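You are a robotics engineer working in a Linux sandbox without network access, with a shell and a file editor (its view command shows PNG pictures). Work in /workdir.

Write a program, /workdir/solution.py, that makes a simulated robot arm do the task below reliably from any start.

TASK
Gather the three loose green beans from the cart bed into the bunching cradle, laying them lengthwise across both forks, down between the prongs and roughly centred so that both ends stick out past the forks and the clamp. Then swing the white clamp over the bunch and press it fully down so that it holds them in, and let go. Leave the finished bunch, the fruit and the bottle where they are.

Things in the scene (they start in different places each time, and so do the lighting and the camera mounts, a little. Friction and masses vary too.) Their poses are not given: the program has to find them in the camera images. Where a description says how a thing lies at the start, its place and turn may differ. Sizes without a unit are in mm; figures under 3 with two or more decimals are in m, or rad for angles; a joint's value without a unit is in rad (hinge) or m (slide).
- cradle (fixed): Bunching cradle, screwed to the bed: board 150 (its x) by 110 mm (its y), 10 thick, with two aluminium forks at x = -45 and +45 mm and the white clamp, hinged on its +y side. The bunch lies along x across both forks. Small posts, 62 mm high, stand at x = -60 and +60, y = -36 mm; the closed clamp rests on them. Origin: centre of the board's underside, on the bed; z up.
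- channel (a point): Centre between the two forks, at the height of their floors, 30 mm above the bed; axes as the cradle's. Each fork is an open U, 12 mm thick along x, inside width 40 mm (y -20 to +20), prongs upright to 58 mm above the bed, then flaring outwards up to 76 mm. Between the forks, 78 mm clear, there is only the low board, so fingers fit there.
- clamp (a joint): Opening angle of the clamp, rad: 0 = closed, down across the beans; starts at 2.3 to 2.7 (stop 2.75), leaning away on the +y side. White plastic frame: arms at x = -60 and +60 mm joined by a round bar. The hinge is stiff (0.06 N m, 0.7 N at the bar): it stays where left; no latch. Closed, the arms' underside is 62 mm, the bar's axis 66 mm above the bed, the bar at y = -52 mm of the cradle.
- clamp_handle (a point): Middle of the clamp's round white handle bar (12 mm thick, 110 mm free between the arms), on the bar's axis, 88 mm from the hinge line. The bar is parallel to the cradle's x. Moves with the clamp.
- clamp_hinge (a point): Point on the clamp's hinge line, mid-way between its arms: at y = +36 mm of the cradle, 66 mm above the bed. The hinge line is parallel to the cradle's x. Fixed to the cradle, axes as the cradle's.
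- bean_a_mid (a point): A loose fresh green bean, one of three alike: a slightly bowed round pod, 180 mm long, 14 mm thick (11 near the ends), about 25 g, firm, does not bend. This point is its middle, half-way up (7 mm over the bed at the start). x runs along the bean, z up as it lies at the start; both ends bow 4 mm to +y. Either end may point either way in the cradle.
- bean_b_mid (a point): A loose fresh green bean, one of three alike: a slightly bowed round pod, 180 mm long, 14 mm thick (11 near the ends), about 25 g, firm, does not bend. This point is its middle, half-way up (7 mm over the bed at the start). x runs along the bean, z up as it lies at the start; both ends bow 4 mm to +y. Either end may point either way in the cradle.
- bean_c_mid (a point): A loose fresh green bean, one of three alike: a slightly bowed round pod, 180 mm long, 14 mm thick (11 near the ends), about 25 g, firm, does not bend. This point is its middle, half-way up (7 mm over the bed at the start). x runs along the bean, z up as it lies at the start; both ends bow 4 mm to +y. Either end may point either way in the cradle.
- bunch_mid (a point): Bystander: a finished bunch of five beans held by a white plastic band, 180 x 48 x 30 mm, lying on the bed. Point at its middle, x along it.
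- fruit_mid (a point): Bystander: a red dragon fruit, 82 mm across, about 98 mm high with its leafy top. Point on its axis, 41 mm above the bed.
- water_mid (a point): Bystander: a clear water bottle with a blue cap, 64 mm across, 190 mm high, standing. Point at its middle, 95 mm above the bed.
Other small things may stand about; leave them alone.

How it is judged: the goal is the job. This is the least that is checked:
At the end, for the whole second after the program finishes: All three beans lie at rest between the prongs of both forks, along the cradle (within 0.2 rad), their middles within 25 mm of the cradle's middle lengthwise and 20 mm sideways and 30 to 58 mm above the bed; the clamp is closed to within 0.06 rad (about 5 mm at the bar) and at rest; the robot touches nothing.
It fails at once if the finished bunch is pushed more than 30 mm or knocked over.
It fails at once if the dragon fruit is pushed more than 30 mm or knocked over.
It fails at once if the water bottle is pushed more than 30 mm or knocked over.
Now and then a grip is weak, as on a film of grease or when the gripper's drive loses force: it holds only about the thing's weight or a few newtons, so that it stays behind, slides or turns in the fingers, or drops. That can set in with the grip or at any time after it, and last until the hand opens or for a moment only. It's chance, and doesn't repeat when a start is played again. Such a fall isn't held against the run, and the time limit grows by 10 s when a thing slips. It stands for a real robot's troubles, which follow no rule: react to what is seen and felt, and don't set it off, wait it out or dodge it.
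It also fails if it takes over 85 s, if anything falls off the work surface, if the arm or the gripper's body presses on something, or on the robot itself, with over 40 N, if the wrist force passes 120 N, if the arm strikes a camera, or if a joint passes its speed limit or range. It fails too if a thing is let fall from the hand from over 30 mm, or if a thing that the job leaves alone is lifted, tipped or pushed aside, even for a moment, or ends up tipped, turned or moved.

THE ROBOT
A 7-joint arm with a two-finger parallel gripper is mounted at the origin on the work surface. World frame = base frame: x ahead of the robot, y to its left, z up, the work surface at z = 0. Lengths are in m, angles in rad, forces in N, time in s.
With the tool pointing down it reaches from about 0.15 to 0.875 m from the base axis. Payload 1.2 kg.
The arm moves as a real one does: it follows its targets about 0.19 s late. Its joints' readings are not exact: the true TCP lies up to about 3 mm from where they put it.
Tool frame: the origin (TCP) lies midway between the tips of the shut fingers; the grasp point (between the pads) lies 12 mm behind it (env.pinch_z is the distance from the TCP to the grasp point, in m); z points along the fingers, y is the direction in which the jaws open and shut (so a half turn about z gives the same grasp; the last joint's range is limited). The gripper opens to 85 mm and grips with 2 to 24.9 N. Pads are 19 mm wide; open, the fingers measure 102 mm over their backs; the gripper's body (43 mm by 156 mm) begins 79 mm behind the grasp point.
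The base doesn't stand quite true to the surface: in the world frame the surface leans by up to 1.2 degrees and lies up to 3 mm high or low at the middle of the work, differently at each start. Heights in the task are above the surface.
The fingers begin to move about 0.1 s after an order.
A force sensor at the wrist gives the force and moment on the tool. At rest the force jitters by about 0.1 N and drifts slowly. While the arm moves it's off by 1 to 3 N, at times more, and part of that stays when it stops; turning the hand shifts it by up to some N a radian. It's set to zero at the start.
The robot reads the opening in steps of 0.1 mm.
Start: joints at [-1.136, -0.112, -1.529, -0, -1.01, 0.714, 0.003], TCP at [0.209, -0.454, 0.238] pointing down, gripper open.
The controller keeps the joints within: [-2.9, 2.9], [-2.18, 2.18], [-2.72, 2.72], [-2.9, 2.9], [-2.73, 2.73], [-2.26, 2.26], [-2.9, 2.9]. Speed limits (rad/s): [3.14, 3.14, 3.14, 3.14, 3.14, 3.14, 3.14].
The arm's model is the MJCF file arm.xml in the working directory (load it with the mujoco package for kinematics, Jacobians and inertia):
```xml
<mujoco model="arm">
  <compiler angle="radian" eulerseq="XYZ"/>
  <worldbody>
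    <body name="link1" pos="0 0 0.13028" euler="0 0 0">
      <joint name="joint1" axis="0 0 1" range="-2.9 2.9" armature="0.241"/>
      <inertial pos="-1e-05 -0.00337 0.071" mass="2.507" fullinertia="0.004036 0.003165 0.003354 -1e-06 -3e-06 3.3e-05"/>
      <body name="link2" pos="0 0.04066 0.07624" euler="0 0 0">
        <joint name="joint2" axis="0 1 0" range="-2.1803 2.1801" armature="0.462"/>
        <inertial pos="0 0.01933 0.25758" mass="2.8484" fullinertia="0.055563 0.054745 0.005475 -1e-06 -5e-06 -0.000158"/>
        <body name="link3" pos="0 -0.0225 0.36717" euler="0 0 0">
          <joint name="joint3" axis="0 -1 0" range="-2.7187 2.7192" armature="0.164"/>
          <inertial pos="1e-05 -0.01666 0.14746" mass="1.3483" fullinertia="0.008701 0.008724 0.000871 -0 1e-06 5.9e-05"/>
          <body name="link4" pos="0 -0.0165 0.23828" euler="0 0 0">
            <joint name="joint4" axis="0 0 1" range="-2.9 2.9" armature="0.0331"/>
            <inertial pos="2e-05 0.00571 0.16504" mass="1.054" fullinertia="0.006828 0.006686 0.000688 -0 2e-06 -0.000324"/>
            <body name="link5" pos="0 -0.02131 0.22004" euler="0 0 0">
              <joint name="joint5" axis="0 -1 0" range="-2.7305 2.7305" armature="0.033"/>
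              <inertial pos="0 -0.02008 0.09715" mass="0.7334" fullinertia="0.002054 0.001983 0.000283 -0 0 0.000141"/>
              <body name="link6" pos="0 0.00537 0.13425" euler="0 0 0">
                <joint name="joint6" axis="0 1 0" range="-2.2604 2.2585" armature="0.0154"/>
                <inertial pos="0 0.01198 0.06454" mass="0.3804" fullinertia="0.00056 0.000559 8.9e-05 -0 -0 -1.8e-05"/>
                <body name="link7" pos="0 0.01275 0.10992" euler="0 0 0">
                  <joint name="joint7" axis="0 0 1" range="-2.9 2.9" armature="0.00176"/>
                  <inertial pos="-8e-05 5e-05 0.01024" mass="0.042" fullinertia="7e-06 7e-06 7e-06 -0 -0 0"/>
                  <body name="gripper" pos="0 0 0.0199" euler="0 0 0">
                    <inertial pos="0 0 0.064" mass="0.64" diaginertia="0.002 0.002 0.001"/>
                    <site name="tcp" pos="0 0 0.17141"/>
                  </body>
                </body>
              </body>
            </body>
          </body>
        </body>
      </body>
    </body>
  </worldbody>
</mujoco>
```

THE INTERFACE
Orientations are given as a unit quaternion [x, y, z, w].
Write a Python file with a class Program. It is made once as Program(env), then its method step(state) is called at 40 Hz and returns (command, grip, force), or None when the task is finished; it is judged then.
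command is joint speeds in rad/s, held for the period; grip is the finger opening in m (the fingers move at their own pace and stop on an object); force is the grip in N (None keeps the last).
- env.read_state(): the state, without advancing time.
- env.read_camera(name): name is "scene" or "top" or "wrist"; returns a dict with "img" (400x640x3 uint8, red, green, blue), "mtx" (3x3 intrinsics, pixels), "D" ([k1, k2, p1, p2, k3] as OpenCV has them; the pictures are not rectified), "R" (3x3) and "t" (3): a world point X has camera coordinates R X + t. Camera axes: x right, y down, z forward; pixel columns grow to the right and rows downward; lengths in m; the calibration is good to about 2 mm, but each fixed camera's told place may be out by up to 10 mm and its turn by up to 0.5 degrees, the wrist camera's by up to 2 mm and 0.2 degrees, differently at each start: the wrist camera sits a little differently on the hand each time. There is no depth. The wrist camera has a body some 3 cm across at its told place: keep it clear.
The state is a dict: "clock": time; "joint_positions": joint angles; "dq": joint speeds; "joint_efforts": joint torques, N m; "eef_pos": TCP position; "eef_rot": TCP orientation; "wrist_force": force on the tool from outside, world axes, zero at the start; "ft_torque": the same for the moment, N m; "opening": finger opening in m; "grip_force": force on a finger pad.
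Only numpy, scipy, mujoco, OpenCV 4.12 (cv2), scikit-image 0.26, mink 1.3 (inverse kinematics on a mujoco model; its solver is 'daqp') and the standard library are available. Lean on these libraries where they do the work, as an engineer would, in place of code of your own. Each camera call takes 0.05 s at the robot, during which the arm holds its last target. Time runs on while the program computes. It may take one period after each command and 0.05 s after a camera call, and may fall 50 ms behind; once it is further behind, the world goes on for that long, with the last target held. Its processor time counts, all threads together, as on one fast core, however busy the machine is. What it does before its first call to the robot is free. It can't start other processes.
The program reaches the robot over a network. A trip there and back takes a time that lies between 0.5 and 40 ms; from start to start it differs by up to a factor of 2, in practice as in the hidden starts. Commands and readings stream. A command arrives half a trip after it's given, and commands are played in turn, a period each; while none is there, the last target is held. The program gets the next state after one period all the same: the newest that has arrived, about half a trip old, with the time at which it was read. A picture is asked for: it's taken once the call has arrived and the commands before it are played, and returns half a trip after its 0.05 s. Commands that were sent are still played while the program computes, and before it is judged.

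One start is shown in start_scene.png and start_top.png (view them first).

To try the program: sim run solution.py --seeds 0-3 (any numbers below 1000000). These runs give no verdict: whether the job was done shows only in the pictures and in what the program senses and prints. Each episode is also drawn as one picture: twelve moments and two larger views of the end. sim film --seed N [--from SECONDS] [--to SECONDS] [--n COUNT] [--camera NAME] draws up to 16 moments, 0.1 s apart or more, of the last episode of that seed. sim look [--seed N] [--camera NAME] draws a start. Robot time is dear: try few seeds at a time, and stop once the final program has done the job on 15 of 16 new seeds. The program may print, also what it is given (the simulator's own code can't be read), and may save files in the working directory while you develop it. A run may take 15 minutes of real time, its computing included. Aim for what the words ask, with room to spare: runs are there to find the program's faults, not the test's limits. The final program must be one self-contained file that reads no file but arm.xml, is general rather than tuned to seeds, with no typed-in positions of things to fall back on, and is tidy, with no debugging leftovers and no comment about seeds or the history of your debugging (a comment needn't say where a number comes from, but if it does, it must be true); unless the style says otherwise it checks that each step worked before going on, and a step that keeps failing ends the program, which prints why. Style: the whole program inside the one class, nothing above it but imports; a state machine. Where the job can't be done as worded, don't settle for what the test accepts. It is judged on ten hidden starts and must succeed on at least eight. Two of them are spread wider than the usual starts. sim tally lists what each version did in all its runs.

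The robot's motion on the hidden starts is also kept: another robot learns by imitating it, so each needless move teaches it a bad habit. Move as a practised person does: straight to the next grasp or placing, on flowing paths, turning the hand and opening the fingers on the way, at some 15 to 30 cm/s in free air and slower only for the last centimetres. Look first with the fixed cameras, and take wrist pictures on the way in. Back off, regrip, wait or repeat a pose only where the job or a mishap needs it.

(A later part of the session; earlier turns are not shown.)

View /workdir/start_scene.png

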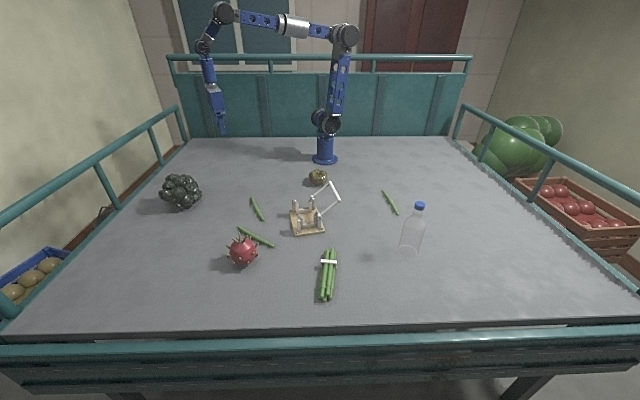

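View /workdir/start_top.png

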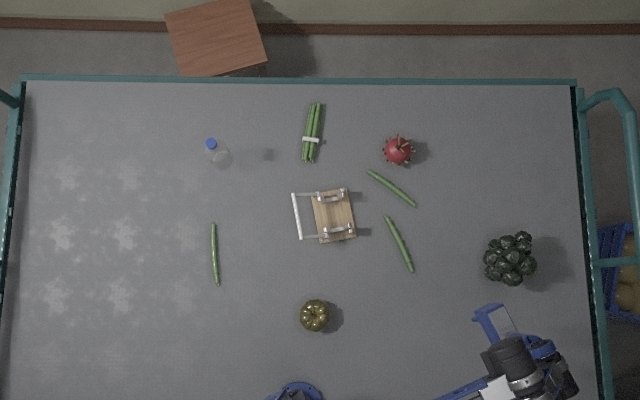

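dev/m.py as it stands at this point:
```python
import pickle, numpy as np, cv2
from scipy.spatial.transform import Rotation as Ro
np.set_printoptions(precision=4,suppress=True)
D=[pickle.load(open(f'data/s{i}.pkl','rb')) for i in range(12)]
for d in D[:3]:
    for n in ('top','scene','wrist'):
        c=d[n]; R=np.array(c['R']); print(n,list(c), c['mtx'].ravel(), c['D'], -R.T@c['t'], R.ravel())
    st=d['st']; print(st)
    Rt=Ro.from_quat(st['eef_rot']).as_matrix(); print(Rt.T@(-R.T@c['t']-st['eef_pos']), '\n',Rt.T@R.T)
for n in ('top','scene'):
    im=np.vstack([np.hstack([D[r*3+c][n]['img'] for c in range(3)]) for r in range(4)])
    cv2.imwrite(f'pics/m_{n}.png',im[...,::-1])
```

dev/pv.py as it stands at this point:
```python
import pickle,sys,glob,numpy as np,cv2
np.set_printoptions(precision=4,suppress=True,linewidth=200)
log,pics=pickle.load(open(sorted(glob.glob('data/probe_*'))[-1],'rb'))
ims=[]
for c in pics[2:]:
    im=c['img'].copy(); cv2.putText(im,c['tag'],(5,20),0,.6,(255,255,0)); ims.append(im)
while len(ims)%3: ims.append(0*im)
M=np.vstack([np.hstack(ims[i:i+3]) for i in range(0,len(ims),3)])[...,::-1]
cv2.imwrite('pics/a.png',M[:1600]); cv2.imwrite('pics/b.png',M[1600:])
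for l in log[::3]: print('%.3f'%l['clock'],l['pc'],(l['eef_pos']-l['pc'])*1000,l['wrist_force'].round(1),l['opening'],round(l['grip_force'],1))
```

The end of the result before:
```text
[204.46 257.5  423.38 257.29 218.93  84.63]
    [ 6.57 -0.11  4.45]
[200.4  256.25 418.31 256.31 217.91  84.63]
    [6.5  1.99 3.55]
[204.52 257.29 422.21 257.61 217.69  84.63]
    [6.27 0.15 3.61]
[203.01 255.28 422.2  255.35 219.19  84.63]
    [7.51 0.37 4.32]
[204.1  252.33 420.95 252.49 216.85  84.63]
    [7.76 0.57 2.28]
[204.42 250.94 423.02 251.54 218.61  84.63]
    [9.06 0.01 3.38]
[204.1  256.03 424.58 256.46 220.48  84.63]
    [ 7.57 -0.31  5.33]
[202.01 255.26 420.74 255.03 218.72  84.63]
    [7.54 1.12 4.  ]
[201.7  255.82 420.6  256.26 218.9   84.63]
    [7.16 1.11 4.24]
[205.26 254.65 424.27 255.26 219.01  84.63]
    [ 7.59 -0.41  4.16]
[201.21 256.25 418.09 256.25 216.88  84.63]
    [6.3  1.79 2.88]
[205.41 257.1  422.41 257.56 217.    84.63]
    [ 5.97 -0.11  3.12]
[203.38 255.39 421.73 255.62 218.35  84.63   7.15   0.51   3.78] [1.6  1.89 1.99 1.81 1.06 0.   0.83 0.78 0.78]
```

```bash
cd /workdir; cat > solution.py <<'E'
from collections import Counter
from itertools import product
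from types import SimpleNamespace

import cv2
import mink
import mujoco
import numpy as np
from scipy.optimize import differential_evolution, least_squares
from scipy.spatial.transform import Rotation


class Program:
    """Lays three beans in the bunching cradle and closes its clamp.

    A state machine. Each state is a generator that yields once a period and
    returns the next state; its guard may cut it short.

        survey -> reach_bean -> grip_bean -> carry -> release -> (next bean)
               -> reach_clamp -> grip_clamp -> swing -> let_go -> done
        after a mishap: search, park, back_off, set_aside

    The hand frame has its origin at the TCP, x towards the wrist camera, y
    along the jaws' travel and z up the fingers. Poses are arrays:
        hand    x, y, z, yaw, roll, pitch
        bean    x, y, z, yaw, pitch, bow
        cradle  x, y, z, yaw
    """

    # Robot
    DT = 0.025
    LAG = 0.2
    START_JOINTS = np.array([-1.136, -0.112, -1.529, 0.0, -1.01, 0.714, 0.003])
    JOINT_SPEED = 2.5
    HAND_TO_TOOL = np.diag([-1.0, 1.0, -1.0])
    PAD_HALF = 0.0095
    FINGER = 0.008
    TIP_MARK = np.array([0.0072, 0.0, 0.0038])  # midway between the blue tips
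    TIP_SPAN = 0.0114  # their distance apart, less the opening

    # Things
    BEANS = 3
    BEAN_R = 0.007
    BEAN_END = 0.0825  # from the middle to the centre of a rounded end
    FLOOR = 0.030
    HINGE = np.array([0.0, 0.036, 0.066])
    CLAMP_ARM = 0.088
    BAR_R = 0.006
    BAR_HALF = 0.065

    # Handling
    SPEED = 0.21  # mean speed of a stroke in free air
    TURN_RATE = 1.2
    OPEN = 0.034
    BEAN_FORCE = 12.0
    BAR_FORCE = 6.0
    EMPTY = 0.006  # an opening below this holds nothing
    BEAN_DEPTH = 0.005  # how far the fingertips reach past a bean's axis
    BAR_DEPTH = 0.012
    SLOT = 0.012
    BUMP = 8.0
    PRESS = 5.0
    TRIES = 5
    UP = np.array([0.0, 0.0, 1.0])

    # Map of the bed, as seen from above
    CELL = 0.004
    MAP_X = np.arange(0.10, 1.00, CELL)
    MAP_Y = np.arange(-0.78, 0.78, CELL)

    def __init__(self, env):
        self.env = env
        model = mujoco.MjModel.from_xml_path("arm.xml")
        self.arm = mink.Configuration(model)
        self.tcp_task = mink.FrameTask("tcp", "site", 1.0, 0.3)
        self.posture_task = mink.PostureTask(model, 3e-3, gain=0.05)
        self.posture_task.set_cost(3e-3 * np.array([0, 0, 0, 1, 0.5, 0, 0]))
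        self.posture_task.set_target(self.START_JOINTS)
        self.limits = [mink.ConfigurationLimit(model, min_distance_from_limits=0.03)]

        self.time = 0.0
        self.origin = self.home = None
        self.strokes = []
        self.opening, self.force = 0.085, self.BEAN_FORCE

        self.mount = None
        self.mount_error = np.zeros(3)
        self.top_error = np.zeros(3)
        self.cradle = self.bunch = self.bystanders = self.clamp = None
        self.board_edges, self.clamp_views = [], []
        self.loose, self.bean, self.held = [], None, None
        self.laid, self.first_y, self.unchecked = 0, 0.0, False

        self.setbacks = Counter()
        self.sensed = None
        self.enter("survey")

    # ---------------------------------------------------------- state machine

    def step(self, state):
        self.sensed = state
        if self.origin is None:
            self.start_arm()
        if self.guard and (following := self.guard()):
            self.enter(following)
        while self.state not in ("done", "failed"):
            try:
                next(self.routine)
                return self.joint_speeds(), self.opening, self.force
            except StopIteration as end:
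                self.enter(end.value)
        return None

    def enter(self, state):
        self.state, self.guard = state, None
        if state not in ("done", "failed"):
            self.routine = getattr(self, state)()

    def fail(self, reason):
        print(f"Stopped in {self.state}: {reason}.")
        return "failed"

    def setback(self, reason, remedy):
        """Stops the arm and names the state that puts things right."""
        self.halt()
        self.setbacks[reason] += 1
        if self.setbacks[reason] >= self.TRIES:
            return self.fail(f"{reason}, {self.TRIES} times")
        print(f"{self.sensed['clock']:.1f} s, {self.state}: {reason}")
        return remedy

    def next_job(self):
        if self.laid >= self.BEANS:
            return "reach_clamp"
        return "reach_bean" if self.loose else self.setback("a bean is missing", "park")

    # ------------------------------------------------------------ bean states

    def survey(self):
        """Finds the things on the bed with the fixed cameras."""
        top = self.look("top")
        first = self.cradle is None
        if first:
            self.calibrate_mount()
            missing = self.find_fixtures(top)
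            if missing:
                yield from self.pause(0.2)
                return self.setback(f"cannot see the {missing}", "survey")
        self.loose = self.find_beans(top, [], self.BEANS)
        if not first:
            self.laid = self.BEANS - len(self.loose)
        return self.next_job()

    def reach_bean(self):
        """Goes to the nearest loose bean, refining its pose on the way in."""
        if self.bean is None:
            self.loose.sort(key=lambda bean: np.linalg.norm(bean[:2] - self.goal()[:2]))
            self.bean = self.loose.pop(0)
        grasp = self.choose_grasp()
        goal = self.grasp_pose(*grasp)
        start = self.time
        overhead, end = self.travel(goal, self.frame(goal)[:, 2], 0.10, self.obstacles())
        self.guard = self.bump_guard("search")
        if self.unchecked:
            yield from self.until(start + 0.6)
            if not self.bean_is_laid(self.look("wrist")):
                self.laid -= 1
                self.loose.append(self.bean)
                self.bean = None
                return self.setback("the bean is not in the channel", "search")
        self.opening = self.OPEN

        edges = []
        for moment, blend in ((overhead - 0.1, 0.45), (end - 0.3, 0.3)):
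            yield from self.until(moment)
            if self.refine_bean(self.look("wrist"), edges):
                self.steer(self.grasp_pose(*grasp), blend)
            elif not edges:
                self.bean = None
                return self.setback("the bean is not where expected", "search")
        yield from self.arrive()
        return "grip_bean"

    def grip_bean(self):
        yield from self.close_fingers(self.BEAN_FORCE)
        if not self.EMPTY < self.sensed["opening"] < 0.02:
            self.bean = None
            return self.setback("the fingers missed the bean", "search")
        self.held = self.bean_in_frame(self.bean, self.hand_pose())
        self.held[1] = 0.0
        return "carry"

    def carry(self):
        """Takes the bean over the cradle and lowers it between the prongs."""
        stance = self.choose_stance()
        if stance is None:
            return "set_aside"
        goal = self.place_pose(*stance)
        overhead, _ = self.travel(goal, self.UP, 0.125 - self.FLOOR - 0.002, self.obstacles(), self.held)
        bumped = self.bump_guard("back_off")
        self.guard = lambda: self.drop_guard() or self.landed() or bumped()

        moments = [overhead + 0.05] if self.board_edges else [overhead - 0.3, overhead + 0.15]
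        for moment in moments:
            yield from self.until(moment)
            view = self.look("wrist")
            self.refine_cradle(view)
            if self.bean_moved_in_hand(view):
                return self.setback("the bean moved in the fingers", "carry")
            self.steer(self.place_pose(*stance), 0.4)
        if not self.board_edges:
            return self.setback("cannot see the cradle from the hand", "back_off")
        yield from self.arrive()
        return "release"

    def release(self):
        yield from self.open_fingers(self.sensed["opening"] + 0.005)
        self.laid += 1
        self.bean = self.held = None
        self.unchecked = True
        return self.next_job()

    # ----------------------------------------------------------- clamp states

    def reach_clamp(self):
        """Brings the open fingers down over the clamp's bar."""
        self.refine_clamp()
        self.bar_grasp = self.choose_bar_grasp()
        goal = self.bar_pose(self.clamp, *self.bar_grasp)
        start = self.time
        overhead, _ = self.travel(goal, self.frame(goal)[:, 2], 0.05, self.obstacles())
        self.guard = self.bump_guard("back_off")
        if self.unchecked:
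            yield from self.until(start + 0.6)
            if not self.bean_is_laid(self.look("wrist")):
                self.laid -= 1
                return self.setback("the bean is not in the channel", "search")
        self.opening = self.OPEN + 0.006
        yield from self.until(overhead)
        self.clamp_views.append(self.look("wrist"))
        self.refine_clamp()
        self.steer(self.bar_pose(self.clamp, *self.bar_grasp), 0.3)
        yield from self.arrive()
        return "grip_clamp"

    def grip_clamp(self):
        self.rest_force = self.sensed["wrist_force"].copy()
        yield from self.close_fingers(self.BAR_FORCE)
        self.clamp_views.clear()
        if not self.EMPTY < self.sensed["opening"] < 0.02:
            return self.setback("the fingers missed the bar", "back_off")
        return "swing"

    def swing(self):
        """Follows the bar's arc and presses on until the posts push back."""
        def load():
            return self.sensed["wrist_force"] - self.rest_force

        def guard():
            if self.sensed["opening"] < self.EMPTY:
                return self.setback("the bar slipped out", "back_off")
            if np.linalg.norm(load()) > 30.0:
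                return self.setback("the clamp jams", "back_off")

        self.guard = guard
        self.halt()
        along, yaw, roll = self.bar_grasp
        start, rate = self.clamp, 0.0
        while self.clamp > -0.15 and not (self.clamp < 0.1 and load()[2] > self.PRESS):
            rate = min(rate + 5.0 * self.DT, 1.9, 0.2 + 3.5 * max(self.clamp - 0.03, 0.0))
            self.clamp -= rate * self.DT
            lean = roll * np.clip(self.clamp / max(start, 0.5), 0.0, 1.0)
            self.origin = self.bar_pose(self.clamp, along, yaw, lean)
            yield
        self.clamp = 0.0
        return "let_go"

    def let_go(self):
        """Lifts the hand clear and checks that the clamp has stayed down."""
        self.halt(relax=True)
        yield from self.open_fingers(0.03)
        self.steer(self.goal() + np.r_[0.09 * self.UP, 0, 0, 0], 0.7)
        yield from self.arrive()
        self.clamp_views = [self.look("wrist")]
        self.refine_clamp()
        if self.clamp > 0.05:
            return self.setback("the clamp is not fully down", "reach_clamp")
        print(f"Bunch clamped after {self.sensed['clock']:.1f} s.")
        return "done"

    # -------------------------------------------------------- recovery states

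    def search(self):
        """Rises a little and looks for the bean that got away."""
        hand = self.cradle_coordinates(self.hand_pose()[:3])
        dropped_in = self.held is not None and abs(hand[0]) < 0.04 and abs(hand[1]) < 0.025
        if self.bean is not None and self.held is None:
            self.bean = None
        self.bean = self.held = None
        self.opening = self.OPEN if hand[2] > 0.09 else max(self.sensed["opening"], 0.02)
        yield from self.rise(0.15)
        view = self.look("wrist")
        self.clamp_views = [view]
        strays = self.find_beans(view, self.loose, 1)
        if strays:
            self.bean = self.locate_stray(strays[0], view)
            return "reach_bean"
        if not dropped_in:
            return "park"
        self.laid += 1
        if not self.bean_is_laid(view):
            self.laid -= 1
            return "park"
        return self.next_job()

    def park(self):
        """Takes the arm out of the top camera's way."""
        self.travel(self.home, self.UP, 0.0, self.obstacles())
        yield from self.arrive()
        return "survey"

    def back_off(self):
        """Lifts clear of the cradle and looks at it afresh."""
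        if self.held is None:
            yield from self.open_fingers(self.OPEN)
        else:
            self.guard = self.drop_guard
        yield from self.rise(0.19 if self.held is None else 0.15)
        view = self.look("wrist")
        self.clamp_views = [view]
        self.refine_cradle(view)
        if self.held is None:
            return "reach_clamp"
        self.bean_moved_in_hand(view)
        return "carry"

    def set_aside(self):
        """Puts down a bean that cannot enter the cradle as it is held."""
        self.setbacks["regrasp"] += 1
        if self.setbacks["regrasp"] >= self.TRIES:
            return self.fail("the bean cannot be held in a way that fits the cradle")
        self.bean, goal = self.choose_free_spot()
        self.travel(goal, self.UP, 0.06, self.obstacles(), self.held)
        self.guard = self.drop_guard
        rest = self.sensed["wrist_force"][2]
        while self.time < self.end_time() + self.LAG:
            if self.sensed["wrist_force"][2] - rest > self.BUMP:
                self.halt(relax=True)
            yield
        self.guard = None
        yield from self.open_fingers(self.OPEN)
        self.held = None
        return "reach_bean"

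    # ----------------------------------------------------------------- guards

    def drop_guard(self):
        if self.sensed["opening"] < self.EMPTY:
            return self.setback("the bean slipped out", "search")

    def landed(self):
        """The bean met its support a little before the planned depth."""
        near = np.linalg.norm(self.hand_pose()[:3] - self.goal()[:3]) < 0.012
        if near and self.sensed["wrist_force"][2] - self.rest_force[2] > 0.6 * self.BUMP:
            self.halt(relax=True)
            return "release"

    def bump_guard(self, remedy):
        """A guard against pressing on something during a move."""
        self.rest_force = self.sensed["wrist_force"].copy()
        periods = 0

        def guard():
            nonlocal periods
            load = np.linalg.norm(self.sensed["wrist_force"] - self.rest_force)
            periods = periods + 1 if load > 1.5 * self.BUMP else 0
            if periods >= 2:
                self.halt(relax=True)
                return self.setback("the hand met something", remedy)

        return guard

    # ----------------------------------------------------------------- motion

    def start_arm(self):
        """At rest the readings lie a few mrad off the controller's target."""
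        joints = self.sensed["joint_positions"]
        at_start = np.allclose(joints, self.START_JOINTS, atol=0.015)
        self.arm.update(self.START_JOINTS if at_start else joints)
        tcp = self.arm.get_transform_frame_to_world("tcp", "site")
        hand = Rotation.from_matrix(tcp.rotation().as_matrix() @ self.HAND_TO_TOOL)
        self.origin = self.home = np.r_[tcp.translation(), hand.as_euler("ZXY")]

    def joint_speeds(self):
        self.time += self.DT
        pose = self.target()
        turn = mink.SO3.from_matrix(self.frame(pose) @ self.HAND_TO_TOOL)
        self.tcp_task.set_target(mink.SE3.from_rotation_and_translation(turn, pose[:3]))
        speeds = mink.solve_ik(self.arm, [self.tcp_task, self.posture_task], self.DT, "daqp",
                               damping=1e-6, limits=self.limits)
        speeds /= max(1.0, np.abs(speeds).max() / self.JOINT_SPEED)
        self.arm.integrate_inplace(speeds, self.DT)
        return speeds

    @staticmethod
    def frame(pose):
        return Rotation.from_euler("ZXY", pose[..., 3:6]).as_matrix()

    def hand_pose(self):
        hand = Rotation.from_quat(self.sensed["eef_rot"]) * Rotation.from_matrix(self.HAND_TO_TOOL)
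        angles = hand.as_euler("ZXY")
        angles[0] += 2 * np.pi * np.round((self.origin_yaw() - angles[0]) / (2 * np.pi))
        return np.r_[self.sensed["eef_pos"], angles]

    def origin_yaw(self):
        return self.target()[3]

    @staticmethod
    def progress(times, start, duration):
        share = np.clip((times - start) / duration, 0.0, 1.0)
        return share * share * (3 - 2 * share)

    def trace(self, origin, strokes, times):
        """A move is a sum of overlapping strokes (start, duration, change)."""
        times = np.asarray(times)[..., None]
        return origin + sum(self.progress(times, start, span) * change for start, span, change in strokes)

    def target(self):
        return self.trace(self.origin, self.strokes, self.time)

    def goal(self):
        return self.origin + sum(change for _, _, change in self.strokes)

    def end_time(self):
        return max((start + span for start, span, _ in self.strokes), default=self.time - self.LAG)

    def steer(self, goal, duration):
        """Bends the move under way towards a new goal."""
        self.strokes.append((self.time, duration, goal - self.goal()))

    def halt(self, relax=False):
        """Stops the target where it is or, relaxing, where the hand is."""
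        self.origin = self.hand_pose() if relax else self.target()
        self.strokes = []

    def until(self, moment):
        while self.time < moment:
            yield

    def pause(self, duration):
        yield from self.until(self.time + duration)

    def arrive(self):
        yield from self.until(self.end_time() + 0.05)
        patience = self.time + 0.3
        while self.time < patience and np.linalg.norm(self.sensed["eef_pos"] - self.goal()[:3]) > 0.003:
            yield

    def rise(self, height):
        goal = self.goal()
        lift = max(self.cradle[2] + height - goal[2], 0.0)
        self.steer(goal + np.r_[lift * self.UP, 0, 0, 0], 0.3 + lift / self.SPEED)
        yield from self.arrive()

    def close_fingers(self, force):
        self.opening, self.force = 0.0, force
        patience = self.time + 1.0
        while self.time < patience and self.sensed["opening"] > self.EMPTY:
            if self.sensed["opening"] < 0.016 and self.sensed["grip_force"] > 0.5 * force:
                return
            if self.sensed["opening"] < 0.016:
                patience = min(patience, self.time + 0.2)
            yield

    def open_fingers(self, opening):
        self.opening = opening
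        patience = self.time + 0.6
        while self.time < patience and self.sensed["opening"] < opening - 0.003:
            yield

    # --------------------------------------------------------------- planning

    def travel(self, goal, approach, run_in, spheres, bean=None):
        """Starts the quickest clear move of the form lift, cross over, come down.

        Returns the times at which the crossing and the whole move end.
        """
        self.halt()
        start = self.origin
        in_cradle = np.all(np.abs(self.cradle_coordinates(start[:3])[:2]) < (0.04, 0.03))
        depart = self.UP if in_cradle else self.frame(start)[:, 2]
        lowest = self.cradle[2] + (0.10 if in_cradle else 0.06)
        sidesteps = [np.zeros(3)] + [0.05 * np.array([np.cos(a), np.sin(a), 0.0])
                                     for a in np.arange(0 if in_cradle else 6) * np.pi / 3]
        plans = []
        for height, early, late, sidestep in product(lowest + np.arange(9) * 0.03, (0.25, 0.7), (0.45, 0.2), sidesteps):
            lift = depart * max(height - start[2], 0.0) / depart[2] + sidestep
            drop = approach * max((height - goal[2]) / approach[2], run_in)
            cross = goal - start + np.r_[drop - lift, 0, 0, 0]
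            lift_time = 0.3 + np.linalg.norm(lift) / self.SPEED if lift.any() else 1e-3
            cross_time = 0.25 + max(np.linalg.norm(cross[:3]) / self.SPEED / 1.1,
                                    np.linalg.norm(cross[3:]) / self.TURN_RATE)
            drop_time = 0.55 + np.linalg.norm(drop) / self.SPEED
            overhead = early * lift_time + cross_time
            drop_start = max(overhead - late * drop_time, 0.8 * lift_time)
            strokes = [(0.0, lift_time, np.r_[lift, 0, 0, 0]),
                       (early * lift_time, cross_time, cross),
                       (drop_start, drop_time, np.r_[-drop, 0, 0, 0])]
            duration = max(drop_start + drop_time, overhead)
            plans.append((duration + 2 * height + 10 * np.linalg.norm(sidestep), overhead, strokes))
        plans.sort(key=lambda plan: plan[0])

        opening = 2 * self.BEAN_R if bean is not None else 0.026
        allowed = np.minimum(self.gaps(np.array([start, goal]), opening, spheres, bean).min(0), 0.003)
        best = None
        for cost, overhead, strokes in plans[:120]:
            if best and cost > best[0]:
                break
            times = np.arange(0.0, overhead, 0.07)
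            poses = self.trace(start, strokes, times)
            margin = 0.05 * np.linalg.norm(np.gradient(poses[:, :2], 0.07, axis=0), axis=1)
            gaps = (self.gaps(poses, opening, spheres, bean) - margin[:, None]).min(0)
            cost += 300 * np.maximum(allowed - gaps - 0.002, 0.0).max()
            if best is None or cost < best[0]:
                best = cost, overhead, strokes
        self.strokes = [(self.time + begin, span, change) for begin, span, change in best[2]]
        return self.time + best[1], self.end_time()

    def gaps(self, poses, opening, spheres, bean=None):
        """Distance from the hand, and the bean in it, to each sphere at each pose."""
        boxes = [((0, 0, 0.131), (0.024, 0.078, 0.040)),  # body
                 ((0, 0, 0.260), (0.036, 0.040, 0.090)),  # wrist
                 ((0.062, 0, 0.152), (0.040, 0.018, 0.018))]  # camera
        for side in (-1, 1):
            boxes += [((0, side * (opening + self.FINGER) / 2, 0.015), (self.PAD_HALF, self.FINGER / 2, 0.015)),
                      ((0, side * (opening / 2 + 0.007), 0.060), (0.012, 0.007, 0.031))]
        offsets = (spheres[None, :, :3] - poses[:, None, :3]).astype(np.float32)
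        local = offsets @ self.frame(poses).astype(np.float32)
        pose, sphere = np.nonzero(np.hypot(local[..., 0], local[..., 1]) < 0.14 + spheres[:, 3])
        near = np.ascontiguousarray(local[pose, sphere].T)

        def distance(points, centre, half):
            outside = np.maximum(np.abs(points - np.float32(centre)[:, None]) - np.float32(half)[:, None], 0)
            return np.sqrt((outside * outside).sum(0))

        nearest = np.min([distance(near, *box) for box in boxes], axis=0)
        if bean is not None:
            turn = Rotation.from_euler("ZY", bean[3:5]).as_matrix()
            along = distance(turn.T @ (near - bean[:3, None]), (0, 0, 0), (self.BEAN_END, 0, 0))
            nearest = np.minimum(nearest, along - self.BEAN_R)
        gaps = np.full(local.shape[:2], 0.03)
        gaps[pose, sphere] = nearest - spheres[sphere, 3]
        return gaps

    def obstacles(self, clamp=True):
        """Everything the hand must keep off, as rows of x, y, z, radius."""
        def rod(start, end, radius):
            count = int(np.linalg.norm(np.subtract(end, start)) / (1.8 * radius)) + 2
            return np.c_[np.linspace(start, end, count), np.full(count, radius)]

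        parts = []
        for sx, sy in product((-1, 1), repeat=2):
            flip = np.array([sx, sy, 1, 1])
            parts += [flip * rod((0.045, 0.0, 0.024), (0.045, 0.025, 0.024), 0.006),  # fork
                      flip * rod((0.045, 0.0255, 0.034), (0.045, 0.0255, 0.056), 0.0055),
                      flip * rod((0.045, 0.029, 0.064), (0.045, 0.035, 0.072), 0.0055),
                      flip * rod((0.06, 0.036, 0.03), (0.06, 0.036, 0.06), 0.007),  # post
                      flip * rod((0.008, 0.047, 0.002), (0.067, 0.047, 0.002), 0.008),  # board's rim
                      flip * rod((0.067, 0.008, 0.002), (0.067, 0.034, 0.002), 0.008)]
        if clamp:
            bar, side = self.bar_centre(self.clamp), np.array([0.06, 0.0, 0.0])
            parts += [rod(bar - side, bar + side, 0.009),
                      rod(self.HINGE - side, bar - side, 0.008), rod(self.HINGE + side, bar + side, 0.008)]
        spheres = np.vstack(parts)
        spheres[:, :3] = self.cradle_points(self.cradle, spheres[:, :3])
        beans = [np.c_[self.bean_points(bean, np.linspace(-self.BEAN_END, self.BEAN_END, 12)), np.full(12, 0.009)]
                 for bean in self.loose]
        return np.vstack([spheres, self.bystanders, *beans])

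    def headings(self, yaw, position):
        """The hand yaws along a line that the last joint can reach."""
        azimuth = np.arctan2(position[1], position[0])
        options = yaw + np.pi * np.arange(-3, 4)
        return options[np.abs(options - azimuth) < 2.4]

    def crowding(self, poses, directions, opening, spheres, margin):
        """How far the hand comes inside a margin, at the poses or on its way in."""
        gaps = [self.gaps(poses + np.c_[back * directions, np.zeros((len(poses), 3))], opening, spheres).min(1)
                for back in (0.0, 0.025, 0.055)]
        wrist = poses[:, :3] + 0.30 * self.frame(poses)[..., 2] - (0, 0, 0.21)
        overreach = np.maximum(np.linalg.norm(wrist, axis=1) - 0.92, 0.0)
        return np.maximum(margin - np.min(gaps, axis=0), 0.0) + overreach

    def grasp_pose(self, along, heading, lean):
        """The hand pose that pinches the bean, leaning along it."""
        half_turns = np.round((heading - self.bean[3]) / np.pi)
        pitch = self.bean[4] * (-1) ** half_turns + lean
        point = self.bean_points(self.bean, np.array([along]))[0]
        point[2] += self.PAD_HALF * abs(np.sin(lean)) - self.BEAN_DEPTH
        return np.r_[point, self.bean[3] + np.pi * half_turns, 0.0, pitch]

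    def choose_grasp(self):
        """Upright and in the middle if there is room, else as near that as may be."""
        spheres, yaw_now = self.obstacles(), self.goal()[3]
        headings = self.headings(self.bean[3], self.bean)
        at_cradle = self.headings(self.cradle[3], self.cradle)
        for alongs, leans in (((0.0,), (0.0,)),
                              ((0.0, -0.012, 0.012, -0.024, 0.024, -0.045, 0.045, -0.065, 0.065),
                               (0.0, -0.2, 0.2, -0.4, 0.4, -0.6, 0.6, -0.8, 0.8))):
            grasps = np.array(list(product(alongs, headings, leans)))
            poses = np.array([self.grasp_pose(*grasp) for grasp in grasps])
            crowding = self.crowding(poses, self.frame(poses)[..., 2], self.OPEN, spheres, 0.006)
            along, heading, lean = grasps.T
            turning = np.abs(heading - yaw_now) + np.abs(heading[:, None] - at_cradle).min(1)
            over_fork = along * np.cos(heading - self.bean[3]) + 0.045 * np.tan(lean)
            regrasp = (np.abs(along) > 0.03) | (np.abs(over_fork) > 0.03)
            cost = 800 * crowding + 0.2 * turning + 25 * np.abs(along) + 2 * np.abs(lean) + 3 * regrasp
            if crowding[cost.argmin()] == 0.0:
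                break
        return grasps[cost.argmin()]

    def laying_pose(self, point, heading, roll):
        """The hand pose that holds the bean level, its supported part at the point."""
        pose = np.r_[point, heading - self.held[3], roll, -self.held[4]]
        pose[:3] -= self.frame(pose) @ self.bean_points(self.held, np.array([-0.045, 0.045])).mean(0)
        return pose

    def place_pose(self, along, heading, roll):
        """Two beans go side by side on the forks' floors, the third between them."""
        slot = (self.SLOT, -np.copysign(self.SLOT, self.first_y), 0.0)[min(self.laid, 2)]
        point = self.cradle_points(self.cradle, np.array([[along, slot, self.FLOOR + self.BEAN_R + 0.002]]))[0]
        half_turns = np.round((heading - self.cradle[3]) / np.pi)
        pose = self.laying_pose(point, self.cradle[3] + np.pi * half_turns, roll)
        finger_fits = abs(self.first_y - slot) > 2 * self.BEAN_R + self.FINGER - 0.001
        if self.laid >= 2 or (self.laid == 1 and not finger_fits):
            tips = self.PAD_HALF * abs(np.sin(pose[5])) + (self.BEAN_R + self.FINGER) * abs(np.sin(roll))
            pose[2] = max(pose[2], self.cradle[2] + self.FLOOR + 2 * self.BEAN_R + 0.001 + tips)
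        return pose

    def choose_stance(self):
        """Where along the cradle, and how tilted, the hand lays the bean; None if it can't."""
        stances = np.array(list(product((0.0, -0.007, 0.007, -0.014, 0.014),
                                        self.headings(self.cradle[3], self.cradle),
                                        (0.0, -0.12, 0.12, -0.25, 0.25))))
        poses = np.array([self.place_pose(*stance) for stance in stances])
        crowding = self.crowding(poses, np.tile(self.UP, (len(poses), 1)), 0.019, self.obstacles(), 0.005)
        along, heading, roll = stances.T
        best = np.argmin(400 * crowding + 50 * np.abs(along) + 2 * np.abs(roll)
                         + 0.3 * np.abs(heading - self.goal()[3]))
        fits = crowding[best] < 0.005 and abs(self.held[0]) < 0.04 and abs(self.held[4]) < 0.7
        return stances[best] if fits else None

    def choose_free_spot(self):
        """A nearby place on the bed with room for the hand: the bean's pose and the hand's."""
        here, spheres = self.goal(), self.obstacles()
        spots = np.array([np.r_[here[:2] + reach * np.array([np.cos(a), np.sin(a)]), self.cradle[2] + self.BEAN_R]
                          for reach in (0.0, 0.05, 0.1, 0.15, 0.2, 0.25) for a in np.arange(10) * np.pi / 5])
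        radius = np.linalg.norm(spots[:, :2], axis=1)
        spots = spots[(radius > 0.3) & (radius < 0.75) & (spots[:, 0] > 0.25)]
        heading = here[3] + self.held[3]
        poses = np.array([self.laying_pose(spot, heading, 0.0) for spot in spots])
        poses[:, 5] = np.clip(poses[:, 5], -0.8, 0.8)
        upright = np.c_[spots, np.tile((heading, 0.0, 0.0), (len(spots), 1))]
        room = np.minimum(self.gaps(poses, self.OPEN, spheres, self.held).min(1),
                          self.gaps(upright, self.OPEN, spheres, np.zeros(6)).min(1))
        best = np.argmin(20 * np.maximum(0.02 - room, 0.0) + np.linalg.norm(spots[:, :2] - here[:2], axis=1))
        return np.r_[spots[best], heading, 0.0, 0.0], poses[best]

    def bar_pose(self, angle, along, yaw, roll):
        pose = np.r_[self.cradle_points(self.cradle, self.bar_centre(angle)[None] + (along, 0, 0))[0], yaw, roll, 0.0]
        pose[:3] -= self.BAR_DEPTH * self.frame(pose)[:, 2]
        return pose

    def choose_bar_grasp(self):
        grasps = np.array(list(product((0.0, -0.02, 0.02, -0.035, 0.035), self.headings(self.cradle[3], self.cradle),
                                       (0.0, -0.25, 0.25, -0.5, 0.5))))
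        poses = np.array([self.bar_pose(self.clamp, *grasp) for grasp in grasps])
        crowding = self.crowding(poses, self.frame(poses)[..., 2], self.OPEN, self.obstacles(clamp=False), 0.008)
        along, yaw, roll = grasps.T
        return grasps[np.argmin(400 * crowding + 10 * np.abs(along) + 2 * np.abs(roll)
                                + 0.5 * np.abs(yaw - self.goal()[3]))]

    # --------------------------------------------------------------- geometry

    @staticmethod
    def cradle_points(cradle, local):
        cos, sin = np.cos(cradle[..., 3:4]), np.sin(cradle[..., 3:4])
        x, y, z = np.moveaxis(local, -1, 0)
        return cradle[..., None, :3] + np.stack([cos * x - sin * y, sin * x + cos * y, 0 * cos + z], -1)

    def cradle_coordinates(self, point):
        return Rotation.from_euler("z", -self.cradle[3]).apply(point - self.cradle[:3])

    def bar_centre(self, angle):
        return self.HINGE + self.CLAMP_ARM * np.stack([0 * angle, -np.cos(angle), np.sin(angle)], -1)

    def bean_points(self, bean, along, across=0.0):
        """Points on, or beside, a bean's bowed axis."""
        yaw, pitch, bow = bean[..., 3:4], bean[..., 4:5], bean[..., 5:6]
        ahead, aside = along * np.cos(pitch), bow * (along / self.BEAN_END) ** 2 + across
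        return bean[..., None, :3] + np.stack([ahead * np.cos(yaw) - aside * np.sin(yaw),
                                               ahead * np.sin(yaw) + aside * np.cos(yaw),
                                               -along * np.sin(pitch)], -1)

    def bean_in_frame(self, bean, pose):
        """The bean's pose in the hand frame, pointing towards the camera."""
        frame = self.frame(pose)
        axis = frame.T @ Rotation.from_euler("ZY", bean[3:5]).apply([1.0, 0.0, 0.0])
        sense = np.sign(axis[0])
        return np.r_[frame.T @ (bean[:3] - pose[:3]), 0.0, -np.arcsin(sense * axis[2]), sense * bean[5]]

    # An outline is a set of points on a thing's edges or axes, each with a
    # second point in the direction of the edge (the thing lies to its left)
    # and the radius by which the surface stands off.

    def bean_outline(self, bean):
        side = np.array([0.0, 0.012, 0.024, 0.036, 0.048, 0.066, 0.073, 0.080])
        side = np.r_[-side[:0:-1], side]
        round_end = np.array([-0.9, -0.6, -0.35, 0.35, 0.6, 0.9])
        along = np.r_[side, np.full(len(round_end), self.BEAN_END)]
        heading = np.r_[0 * side, np.pi / 2 + round_end]
        along, heading = np.r_[along, -along], np.r_[heading, heading + np.pi]
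        ahead = self.bean_points(bean, along + 1e-3 * np.cos(heading), 1e-3 * np.sin(heading))
        return self.bean_points(bean, along), ahead, np.where(np.abs(along) < 0.06, self.BEAN_R, 0.0055)

    def board_outline(self, cradle, eye):
        """The board's outline: its lower edge where a side faces the eye, else the upper."""
        corners = np.array([(0.075, -0.055), (0.075, 0.055), (-0.075, 0.055), (-0.075, -0.055)])
        start = np.repeat(corners, 14, axis=0)
        edge = np.repeat(np.roll(corners, -1, axis=0) - corners, 14, axis=0)
        rim = start + edge * np.tile(np.linspace(0.06, 0.94, 14), 4)[:, None]
        sight = eye[:2] - rim
        height = np.where(edge[:, 1] * sight[:, 0] - edge[:, 0] * sight[:, 1] > 0, 0.0, 0.010)
        return (self.cradle_points(cradle, np.c_[rim, height]),
                self.cradle_points(cradle, np.c_[rim + 0.01 * edge, height]), np.zeros(len(rim)))

    def bar_outline(self, cradle, angles):
        along = np.r_[np.linspace(-0.05, 0.05, 9), np.full(4, self.BAR_HALF)]
        ahead = np.c_[np.arange(13) < 9, np.arange(13) >= 9, np.zeros(13)] * 1e-3
        local = np.c_[along, np.r_[np.zeros(9), np.linspace(-0.003, 0.003, 4)], np.zeros(13)]
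        local, ahead = np.r_[local, -local], np.r_[ahead, -ahead]
        local = local + self.bar_centre(angles)[:, None]
        radii = np.where(ahead[:, 0] != 0, self.BAR_R, 0.0)
        return self.cradle_points(cradle, local), self.cradle_points(cradle, local + ahead), radii

    # ----------------------------------------------------------------- vision

    def look(self, name):
        """A picture, split into colour strengths relative to the grey bed."""
        shot = self.env.read_camera(name)
        lab = cv2.cvtColor(cv2.GaussianBlur(shot["img"], (3, 3), 0), cv2.COLOR_RGB2LAB)
        grey = np.median(lab[::10, ::10], axis=(0, 1)).astype(np.float32)
        light, red, yellow = (channel - level for channel, level in zip(cv2.split(lab), grey))
        turn = np.asarray(shot["R"])
        eye = -turn.T @ shot["t"]
        eye = eye + {"wrist": turn.T @ self.mount_error, "top": self.top_error}.get(name, 0.0)
        return SimpleNamespace(
            turn=turn, eye=eye, mtx=np.asarray(shot["mtx"]), distortion=np.asarray(shot["D"], float),
            red=red, yellow=yellow, white=(light + 2 * yellow) / 40, blue=yellow / -10,
            green=np.minimum(-red, yellow) / 12,
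            wood=(yellow + 1.3 * np.minimum(red, 0) - np.maximum(red - 10, 0)) / 12)

    @staticmethod
    def project(view, points):
        local = (points - view.eye) @ view.turn.T
        depth = np.maximum(local[..., 2], 1e-3)
        x, y = local[..., 0] / depth, local[..., 1] / depth
        k1, k2, p1, p2, k3 = view.distortion
        r2 = np.minimum(x * x + y * y, 3.0)
        radial = 1 + r2 * (k1 + r2 * (k2 + r2 * k3))
        u = x * radial + 2 * p1 * x * y + p2 * (r2 + 2 * x * x)
        v = y * radial + 2 * p2 * x * y + p1 * (r2 + 2 * y * y)
        return view.mtx[0, 0] * u + view.mtx[0, 2], view.mtx[1, 1] * v + view.mtx[1, 2]

    @staticmethod
    def rays(view, pixels):
        flat = cv2.undistortPoints(np.asarray(pixels, float).reshape(-1, 1, 2), view.mtx, view.distortion)[:, 0]
        return np.c_[flat, np.ones(len(flat))] @ view.turn

    def sample(self, view, image, points, unseen=np.nan):
        u, v = self.project(view, points)
        return cv2.remap(image, np.float32(u), np.float32(v), cv2.INTER_LINEAR, borderValue=unseen)

    @staticmethod
    def outward(view, points, ahead):
        normals = np.cross(points - view.eye, ahead - points)
        return normals / np.linalg.norm(normals, axis=-1, keepdims=True)

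    def contrast(self, view, image, outline, gap):
        """How well each of several outlines encloses the colour."""
        points, ahead, radii = outline
        normals = self.outward(view, points, ahead)
        inner, outer = (np.clip(self.sample(view, image, points + normals * (radii + step)[:, None]), -1.0, 1.3)
                        for step in (-gap, gap))
        return np.nan_to_num(inner - outer).mean(-1)

    @staticmethod
    def best_match(score, guess, spread, rounds=8):
        found = differential_evolution(lambda poses: -score(poses.T), np.c_[guess - spread, guess + spread],
                                       x0=guess, popsize=12, maxiter=rounds, tol=0, recombination=0.9,
                                       polish=False, vectorized=True, updating="deferred", seed=0)
        return found.x

    def find_edges(self, view, image, outline, reach):
        """The colour's edge near each outline point, as a plane through the camera."""
        points, ahead, radii = outline
        normals = self.outward(view, points, ahead)
        steps = np.linspace(-reach, reach, 21)
        probes = points[:, None] + normals[:, None] * (radii[:, None] + steps)[..., None]
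        profile = self.sample(view, image, probes)
        fall = np.nan_to_num(np.maximum(-np.diff(profile), 0.0)) ** 2
        offsets = fall @ (steps[1:] + steps[:-1]) / 2 / (fall.sum(1) + 1e-9)
        hidden = self.sample(view, view.blue, probes[:, -1:])[:, 0] > 0.4
        if image is not view.green:
            hidden |= self.sample(view, view.green, probes[:, -1:])[:, 0] > 0.4
        valid = (profile[:, :8].max(1) - profile[:, -1] > 0.5) & np.isfinite(profile).all(1) & ~hidden
        edge = points + normals * (radii + offsets)[:, None]
        normals = self.outward(view, edge, edge + ahead - points)
        return SimpleNamespace(valid=valid, normals=normals[valid], levels=normals[valid] @ view.eye - radii[valid])

    def fit(self, view, image, outline, guess, prior, sigma, earlier=(), reaches=(0.005, 0.003)):
        """Fits a pose to the edges in this view and in earlier ones.

        Returns the pose, this view's edges and the share of the outline that they confirm.
        """
        def misfit(pose, edges):
            return (edges.normals * edges.outline(pose)[0][edges.valid]).sum(1) - edges.levels

        def residuals(change):
            pose = prior + sigma * change
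            return np.concatenate([change, *(misfit(pose, edges) / 0.001 for edges in (*earlier, latest))])

        for reach in reaches:
            latest = self.find_edges(view, image, outline(guess), reach)
            latest.outline = outline
            change = least_squares(residuals, (guess - prior) / sigma, loss="cauchy", x_scale="jac",
                                   ftol=1e-3, max_nfev=8).x
            guess = prior + sigma * change
        return guess, latest, np.sum(np.abs(misfit(guess, latest)) < 0.3 * reaches[-1] + 0.0005) / len(latest.valid)

    def calibrate_mount(self):
        """Corrects the wrist camera's place from where it sees the fingertips."""
        self.mount_error = np.zeros(3)
        view, hand = self.look("wrist"), self.hand_pose()
        frame = self.frame(hand)
        view.turn, view.eye = view.turn @ frame, frame.T @ (view.eye - hand[:3])
        span = self.sensed["opening"] + self.TIP_SPAN
        tips = []
        for side in (-0.5, 0.5):
            centre = np.array(self.project(view, self.TIP_MARK + (0, side * span, 0)))
            patch = cv2.resize(cv2.getRectSubPix(view.blue, (50, 40), tuple(centre)), None, fx=4, fy=4)
            blue = np.argwhere(patch >= 0.45 * max(np.percentile(patch, 97), 0.0))
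            if len(blue):
                tip = blue[blue[:, 0] < blue[:, 0].min() + 32].mean(0)[::-1]
                tips.append(centre + (tip + 0.5) / 4 - (25, 20))
        error = np.zeros(3)
        if len(tips) == 2:
            rays = self.rays(view, tips)
            error = self.TIP_MARK - view.eye - rays.mean(0) * span / abs(rays[1, 1] - rays[0, 1])
        if np.linalg.norm(error) > 0.004:
            error = np.zeros(3)
        self.mount, self.mount_error = (view.turn, view.eye + error), view.turn @ error

    def bed_map(self, view, image, unseen=0.0):
        """The image as it would look from straight above, on the map's grid."""
        height = self.BEAN_R + (0.0 if self.cradle is None else self.cradle[2])
        x, y = np.meshgrid(self.MAP_X[::8], self.MAP_Y[::8], indexing="ij")
        coarse = np.float32(np.dstack(self.project(view, np.dstack([x, y, np.full_like(x, height)]))))
        pixels = cv2.warpAffine(coarse, np.diag([8.0, 8.0, 0.0])[:2], (len(self.MAP_Y), len(self.MAP_X)),
                                borderValue=(-1e3, -1e3))
        return cv2.remap(np.clip(image, 0.0, 1.0), pixels, None, cv2.INTER_LINEAR, borderValue=unseen), height

    def best_box(self, bed, height, length, width):
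        """The rectangle that the map's colour fills best: pose and score."""
        pad = int(length / self.CELL)
        centres = np.argwhere(cv2.dilate(np.uint8(bed > 0.6), np.ones((2, 2))))
        if not len(centres):
            return None, 0.0
        padded = np.pad(bed, pad)
        along = np.linspace(-0.47, 0.47, 11) * length
        inside = np.array(list(product(along, np.linspace(-0.4, 0.4, 1 + 2 * int(width > 0.02)) * width
                                       * (width > 0.02))))
        around = np.array([*product(along[::2], (-width / 2 - 0.009, width / 2 + 0.009)),
                           *product((-length / 2 - 0.009, length / 2 + 0.009), (-0.3 * width, 0.3 * width))])
        yaws = np.linspace(-np.pi / 2, np.pi / 2, 48, endpoint=False)
        cos, sin = np.cos(yaws)[:, None], np.sin(yaws)[:, None]
        cells = (centres + pad) @ (padded.shape[1], 1)

        def fill(points):
            rows = np.rint((cos * points[:, 0] - sin * points[:, 1]) / self.CELL)
            columns = np.rint((sin * points[:, 0] + cos * points[:, 1]) / self.CELL)
            shifts = (rows * padded.shape[1] + columns).astype(int)
            return sum(padded.take(cells[:, None] + shift) for shift in shifts.T) / len(points)

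        scores = fill(inside) - 0.7 * fill(around)
        centre, yaw = np.unravel_index(scores.argmax(), scores.shape)
        row, column = centres[centre]
        return np.array([self.MAP_X[row], self.MAP_Y[column], height, yaws[yaw]]), scores.max()

    def blobs(self, view, mask, height):
        """Centre and radius of each patch of the mask that stands within the map."""
        _, _, stats, centres = cv2.connectedComponentsWithStats(np.uint8(mask))
        found = []
        for (_, _, wide, high, area), centre in zip(stats[1:], centres[1:]):
            if area < 15 or area < 0.45 * max(wide, high) ** 2:
                continue
            ray = self.rays(view, centre)[0]
            depth = (height - view.eye[2]) / ray[2]
            point = view.eye + depth * ray
            if depth > 0 and self.MAP_X[0] < point[0] < self.MAP_X[-1] and abs(point[1]) < self.MAP_Y[-1]:
                found.append((point, max(wide, high) / 2 * depth / view.mtx[0, 0]))
        return found

    def find_fixtures(self, top):
        """Finds the cradle and the things to leave alone; names the one it can't."""
        board, board_score = self.best_box(*self.bed_map(top, top.wood), 0.15, 0.11)
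        self.bunch, bunch_score = self.best_box(*self.bed_map(top, top.green), 0.175, 0.04)
        fruits = [blob for blob in self.blobs(top, top.red > 12, 0.05) if 0.025 < blob[1] < 0.06]
        caps = [blob for blob in self.blobs(top, top.blue > 1.5, 0.185) if blob[1] < 0.026]
        if not caps:
            scene = self.look("scene")
            caps = [blob for blob in self.blobs(scene, scene.blue > 1.5, 0.18) if blob[1] < 0.026]
        for name, seen in (("cradle", board_score > 0.35), ("bunch", bunch_score > 0.35),
                           ("fruit", fruits), ("bottle", caps)):
            if not seen:
                return name

        board[2] = 0.0
        eye = Rotation.from_euler("z", -board[3]).apply(top.eye - board[:3])
        board, _, _ = self.fit(top, top.wood, lambda pose: self.board_outline(pose, eye), board, board,
                               np.array([0.02, 0.02, 1e-5, 0.2]), reaches=(0.014, 0.010))
        angles = np.linspace(2.25, 2.75, 26)
        sides = [board, board + (0, 0, 0, np.pi)]
        scores = np.array([self.contrast(top, top.white, self.bar_outline(side, angles), 0.005) for side in sides])
        side, angle = np.unravel_index(scores.argmax(), scores.shape)
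        self.cradle, self.clamp = sides[side], angles[angle]

        # The radii include a margin of about a centimetre.
        spheres = [(*point, 0.023) for point in self.cradle_points(self.bunch, np.array(
            list(product(np.linspace(-0.08, 0.08, 7), (-0.01, 0.01), (0.008,)))))]
        for (x, y, _), _ in fruits:
            spheres += [(x, y, 0.041, 0.054), (x, y, 0.082, 0.030)]
        for (x, y, _), _ in caps:
            spheres += [(x, y, z, 0.045) for z in np.linspace(0.015, 0.125, 6)]
            spheres += [(x, y, 0.150, 0.036), (x, y, 0.178, 0.030)]
        coloured = cv2.morphologyEx(np.uint8(top.yellow > 3.5), cv2.MORPH_OPEN, np.ones((11, 11)))
        for point, radius in self.blobs(top, coloured, 0.04):
            known = [self.cradle, self.bunch, *(centre for centre, _ in fruits)]
            if min(np.linalg.norm(point[:2] - thing[:2]) for thing in known) > 0.09:
                spheres.append((*point[:2], 0.8 * radius, radius + 0.012))
        self.bystanders = np.array(spheres)

    def find_beans(self, view, known, most):
        """Loose beans in the view, other than the known ones."""
        green = np.clip(view.green, 0.0, 1.0)
        accounted = np.zeros(green.shape, np.uint8)
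        boxes = [(self.cradle, (0.115, 0.024), (self.FLOOR, 0.058)), (self.bunch, (0.10, 0.032), (-0.007, 0.025))]
        boxes += [(bean[:4], (0.095, 0.014), (0.0, 0.007)) for bean in known]
        for pose, (length, width), heights in boxes:
            corners = self.cradle_points(pose, np.array(list(product((-length, length), (-width, width), heights))))
            if ((corners - view.eye) @ view.turn[2]).min() > 0.02:
                cv2.fillConvexPoly(accounted, cv2.convexHull(np.int32(np.c_[self.project(view, corners)])), 1)
        green[accounted > 0] *= 0.35
        green[view.blue > 0.5] = 0.2
        bed, height = self.bed_map(view, green, unseen=0.2)
        beans = []
        while len(beans) < most:
            box, score = self.best_box(bed, height, 0.175, 0.012)
            if score < 0.5:
                break
            beans.append(np.r_[box, 0.0, 0.0])
            ends = self.bean_points(beans[-1], np.array([-0.085, 0.085]))
            cells = np.rint((ends[:, 1::-1] - (self.MAP_Y[0], self.MAP_X[0])) / self.CELL).astype(int)
            cv2.line(bed, *map(tuple, cells.tolist()), 0.2, 6)
        return beans

    def locate_stray(self, guess, view):
        """A fallen bean may lie high or aslant, so its pose is sought in 3D."""
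        def score(beans):
            return self.contrast(view, view.green, self.bean_outline(beans), 0.003)

        if min(np.linalg.norm(guess[:2] - thing[:2]) for thing in (self.cradle, self.bunch)) > 0.19:
            return guess
        return self.best_match(score, guess + (0, 0, 0.037, 0, 0, 0),
                               np.array([0.045, 0.045, 0.04, 0.15, 0.6, 0.004]), rounds=60)

    def refine_bean(self, view, edges):
        """Updates the bean's pose from one more wrist picture."""
        guess = self.bean
        flat = guess[2] - self.cradle[2] < 0.02 and abs(guess[4]) < 0.05
        if not edges:
            guess = self.best_match(lambda beans: self.contrast(view, view.green, self.bean_outline(beans), 0.004),
                                    guess, np.array([0.025, 0.025, 0.012, 0.1, 1e-3 if flat else 0.1, 0.004]))
        prior = np.r_[self.bean[:4], 0.0 if flat else self.bean[4], 0.0]
        sigma = np.array([0.02, 0.02, 0.01, 0.1, 0.004 if flat else 0.2, 0.004])
        bean, seen, share = self.fit(view, view.green, self.bean_outline, guess, prior, sigma, edges)
        if share < 0.35:
            return False
        if not edges and not self.board_edges and flat:
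            self.shift_map(bean[:3] - self.bean[:3])
        self.bean = bean
        edges.append(seen)
        return True

    def shift_map(self, shift):
        """What the wrist camera corrects for one thing, the top camera has wrong for all."""
        self.top_error = self.top_error + shift
        self.bystanders[:, :3] += shift
        for pose in (self.cradle, self.bunch, *self.loose):
            pose[:3] += shift

    def refine_cradle(self, view):
        eye = self.cradle_coordinates(view.eye)

        def outline(pose):
            return self.board_outline(pose, eye)

        guess = self.cradle
        if not self.board_edges:
            guess = self.best_match(lambda poses: self.contrast(view, view.wood, outline(poses), 0.005),
                                    guess, np.array([0.02, 0.02, 0.012, 0.05]))
        cradle, seen, share = self.fit(view, view.wood, outline, guess, self.cradle,
                                       np.array([0.02, 0.02, 0.01, 0.1]), self.board_edges[-2:])
        if share > 0.3:
            if not self.board_edges:
                self.shift_map(cradle[:3] - self.cradle[:3])
            self.cradle = cradle
            self.board_edges.append(seen)
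        self.clamp_views.append(view)

    def refine_clamp(self):
        """The angle at which the bar best explains the latest wrist pictures."""
        if not self.clamp_views:
            return
        angles = np.arange(-0.04, 2.8, 0.01)
        outline = self.bar_outline(self.cradle, angles)
        scores = sum(0.8 ** age * self.contrast(view, view.white, outline, 0.002)
                     for age, view in enumerate(self.clamp_views[:-6:-1]))
        self.clamp = angles[np.argmax(scores)]

    def bean_moved_in_hand(self, view):
        """Checks how the bean sits between the pads; True if it has slid or turned."""
        own = SimpleNamespace(**vars(view))
        own.turn, own.eye = self.mount
        guess = self.held
        sigma = np.array([0.01, 0.001, 0.002, 0.03, 0.02, 0.002])
        held, _, share = self.fit(own, own.green, self.bean_outline, guess, guess, sigma, reaches=(0.003,))
        if share < 0.4:
            def pinched(slides):
                slide, pitch = np.moveaxis(slides, -1, 0)
                return np.stack([slide * np.cos(pitch), 0 * slide, self.BEAN_DEPTH - slide * np.sin(pitch),
                                 0 * slide, pitch, 0 * slide + self.held[5]], -1)

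            guess = pinched(self.best_match(
                lambda slides: self.contrast(own, own.green, self.bean_outline(pinched(slides)), 0.0015),
                np.zeros(2), np.array([0.07, 1.3]), rounds=15))
            held, _, _ = self.fit(own, own.green, self.bean_outline, guess, guess, sigma, reaches=(0.003,))
        moved = abs(held[0] - self.held[0]) > 0.008 or abs(held[4] - self.held[4]) > 0.15
        self.held = held
        return moved

    def bean_is_laid(self, view):
        """Checks that green runs through both forks and that no bean has strayed."""
        self.unchecked = False
        self.clamp_views.append(view)
        grid = np.array(list(product(np.linspace(-0.06, 0.06, 9), np.linspace(-0.02, 0.02, 11), (0.04,))))
        green = self.sample(view, view.green, self.cradle_points(self.cradle, grid)[None], 1.0).reshape(9, 11)
        known = self.loose if self.bean is None else [*self.loose, self.bean]
        if np.mean(green.max(1) > 0.5) < 0.6 or self.find_beans(view, known, 1):
            return False
        if self.laid == 1:
            weights = np.clip(green - 0.5, 0.0, 0.5).sum(0)
            self.first_y = weights @ np.linspace(-0.02, 0.02, 11) / weights.sum()
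        return True
E
cat > dev/off.py <<'E'
import pickle,sys,time,numpy as np,cv2
sys.path.insert(0,'.')
from solution import Program
np.set_printoptions(precision=4,suppress=True,linewidth=200)
ims=[]
for i in range(12):
    d=pickle.load(open(f'data/s{i}.pkl','rb'))
    class E:
        def read_camera(s,n): return d[n]
    p=Program(E()); t=time.process_time(); p.step(d['st']); t=time.process_time()-t
    print(i,'%.2f'%t,p.state,p.cradle,'%.2f'%p.clamp,len(p.loose),(p.mount_error*1000).round(1),len(p.bystanders), p.goal())
    v=p.look('top'); im=cv2.resize(d['top']['img'],None,fx=2,fy=2)
    p.loose.append(p.bean)
    for s in p.obstacles():
        u,w=p.project(v,s[:3]); cv2.circle(im,(int(2*u+.5),int(2*w+.5)),int(s[3]*700),(255,255,0),1)
    ims.append(im[160:720,260:1120])
cv2.imwrite('pics/a.png',cv2.resize(np.vstack([np.hstack(ims[r*3:r*3+3]) for r in range(4)]),None,fx=.75,fy=.75,interpolation=cv2.INTER_AREA)[...,::-1])
E
python dev/off.py
```

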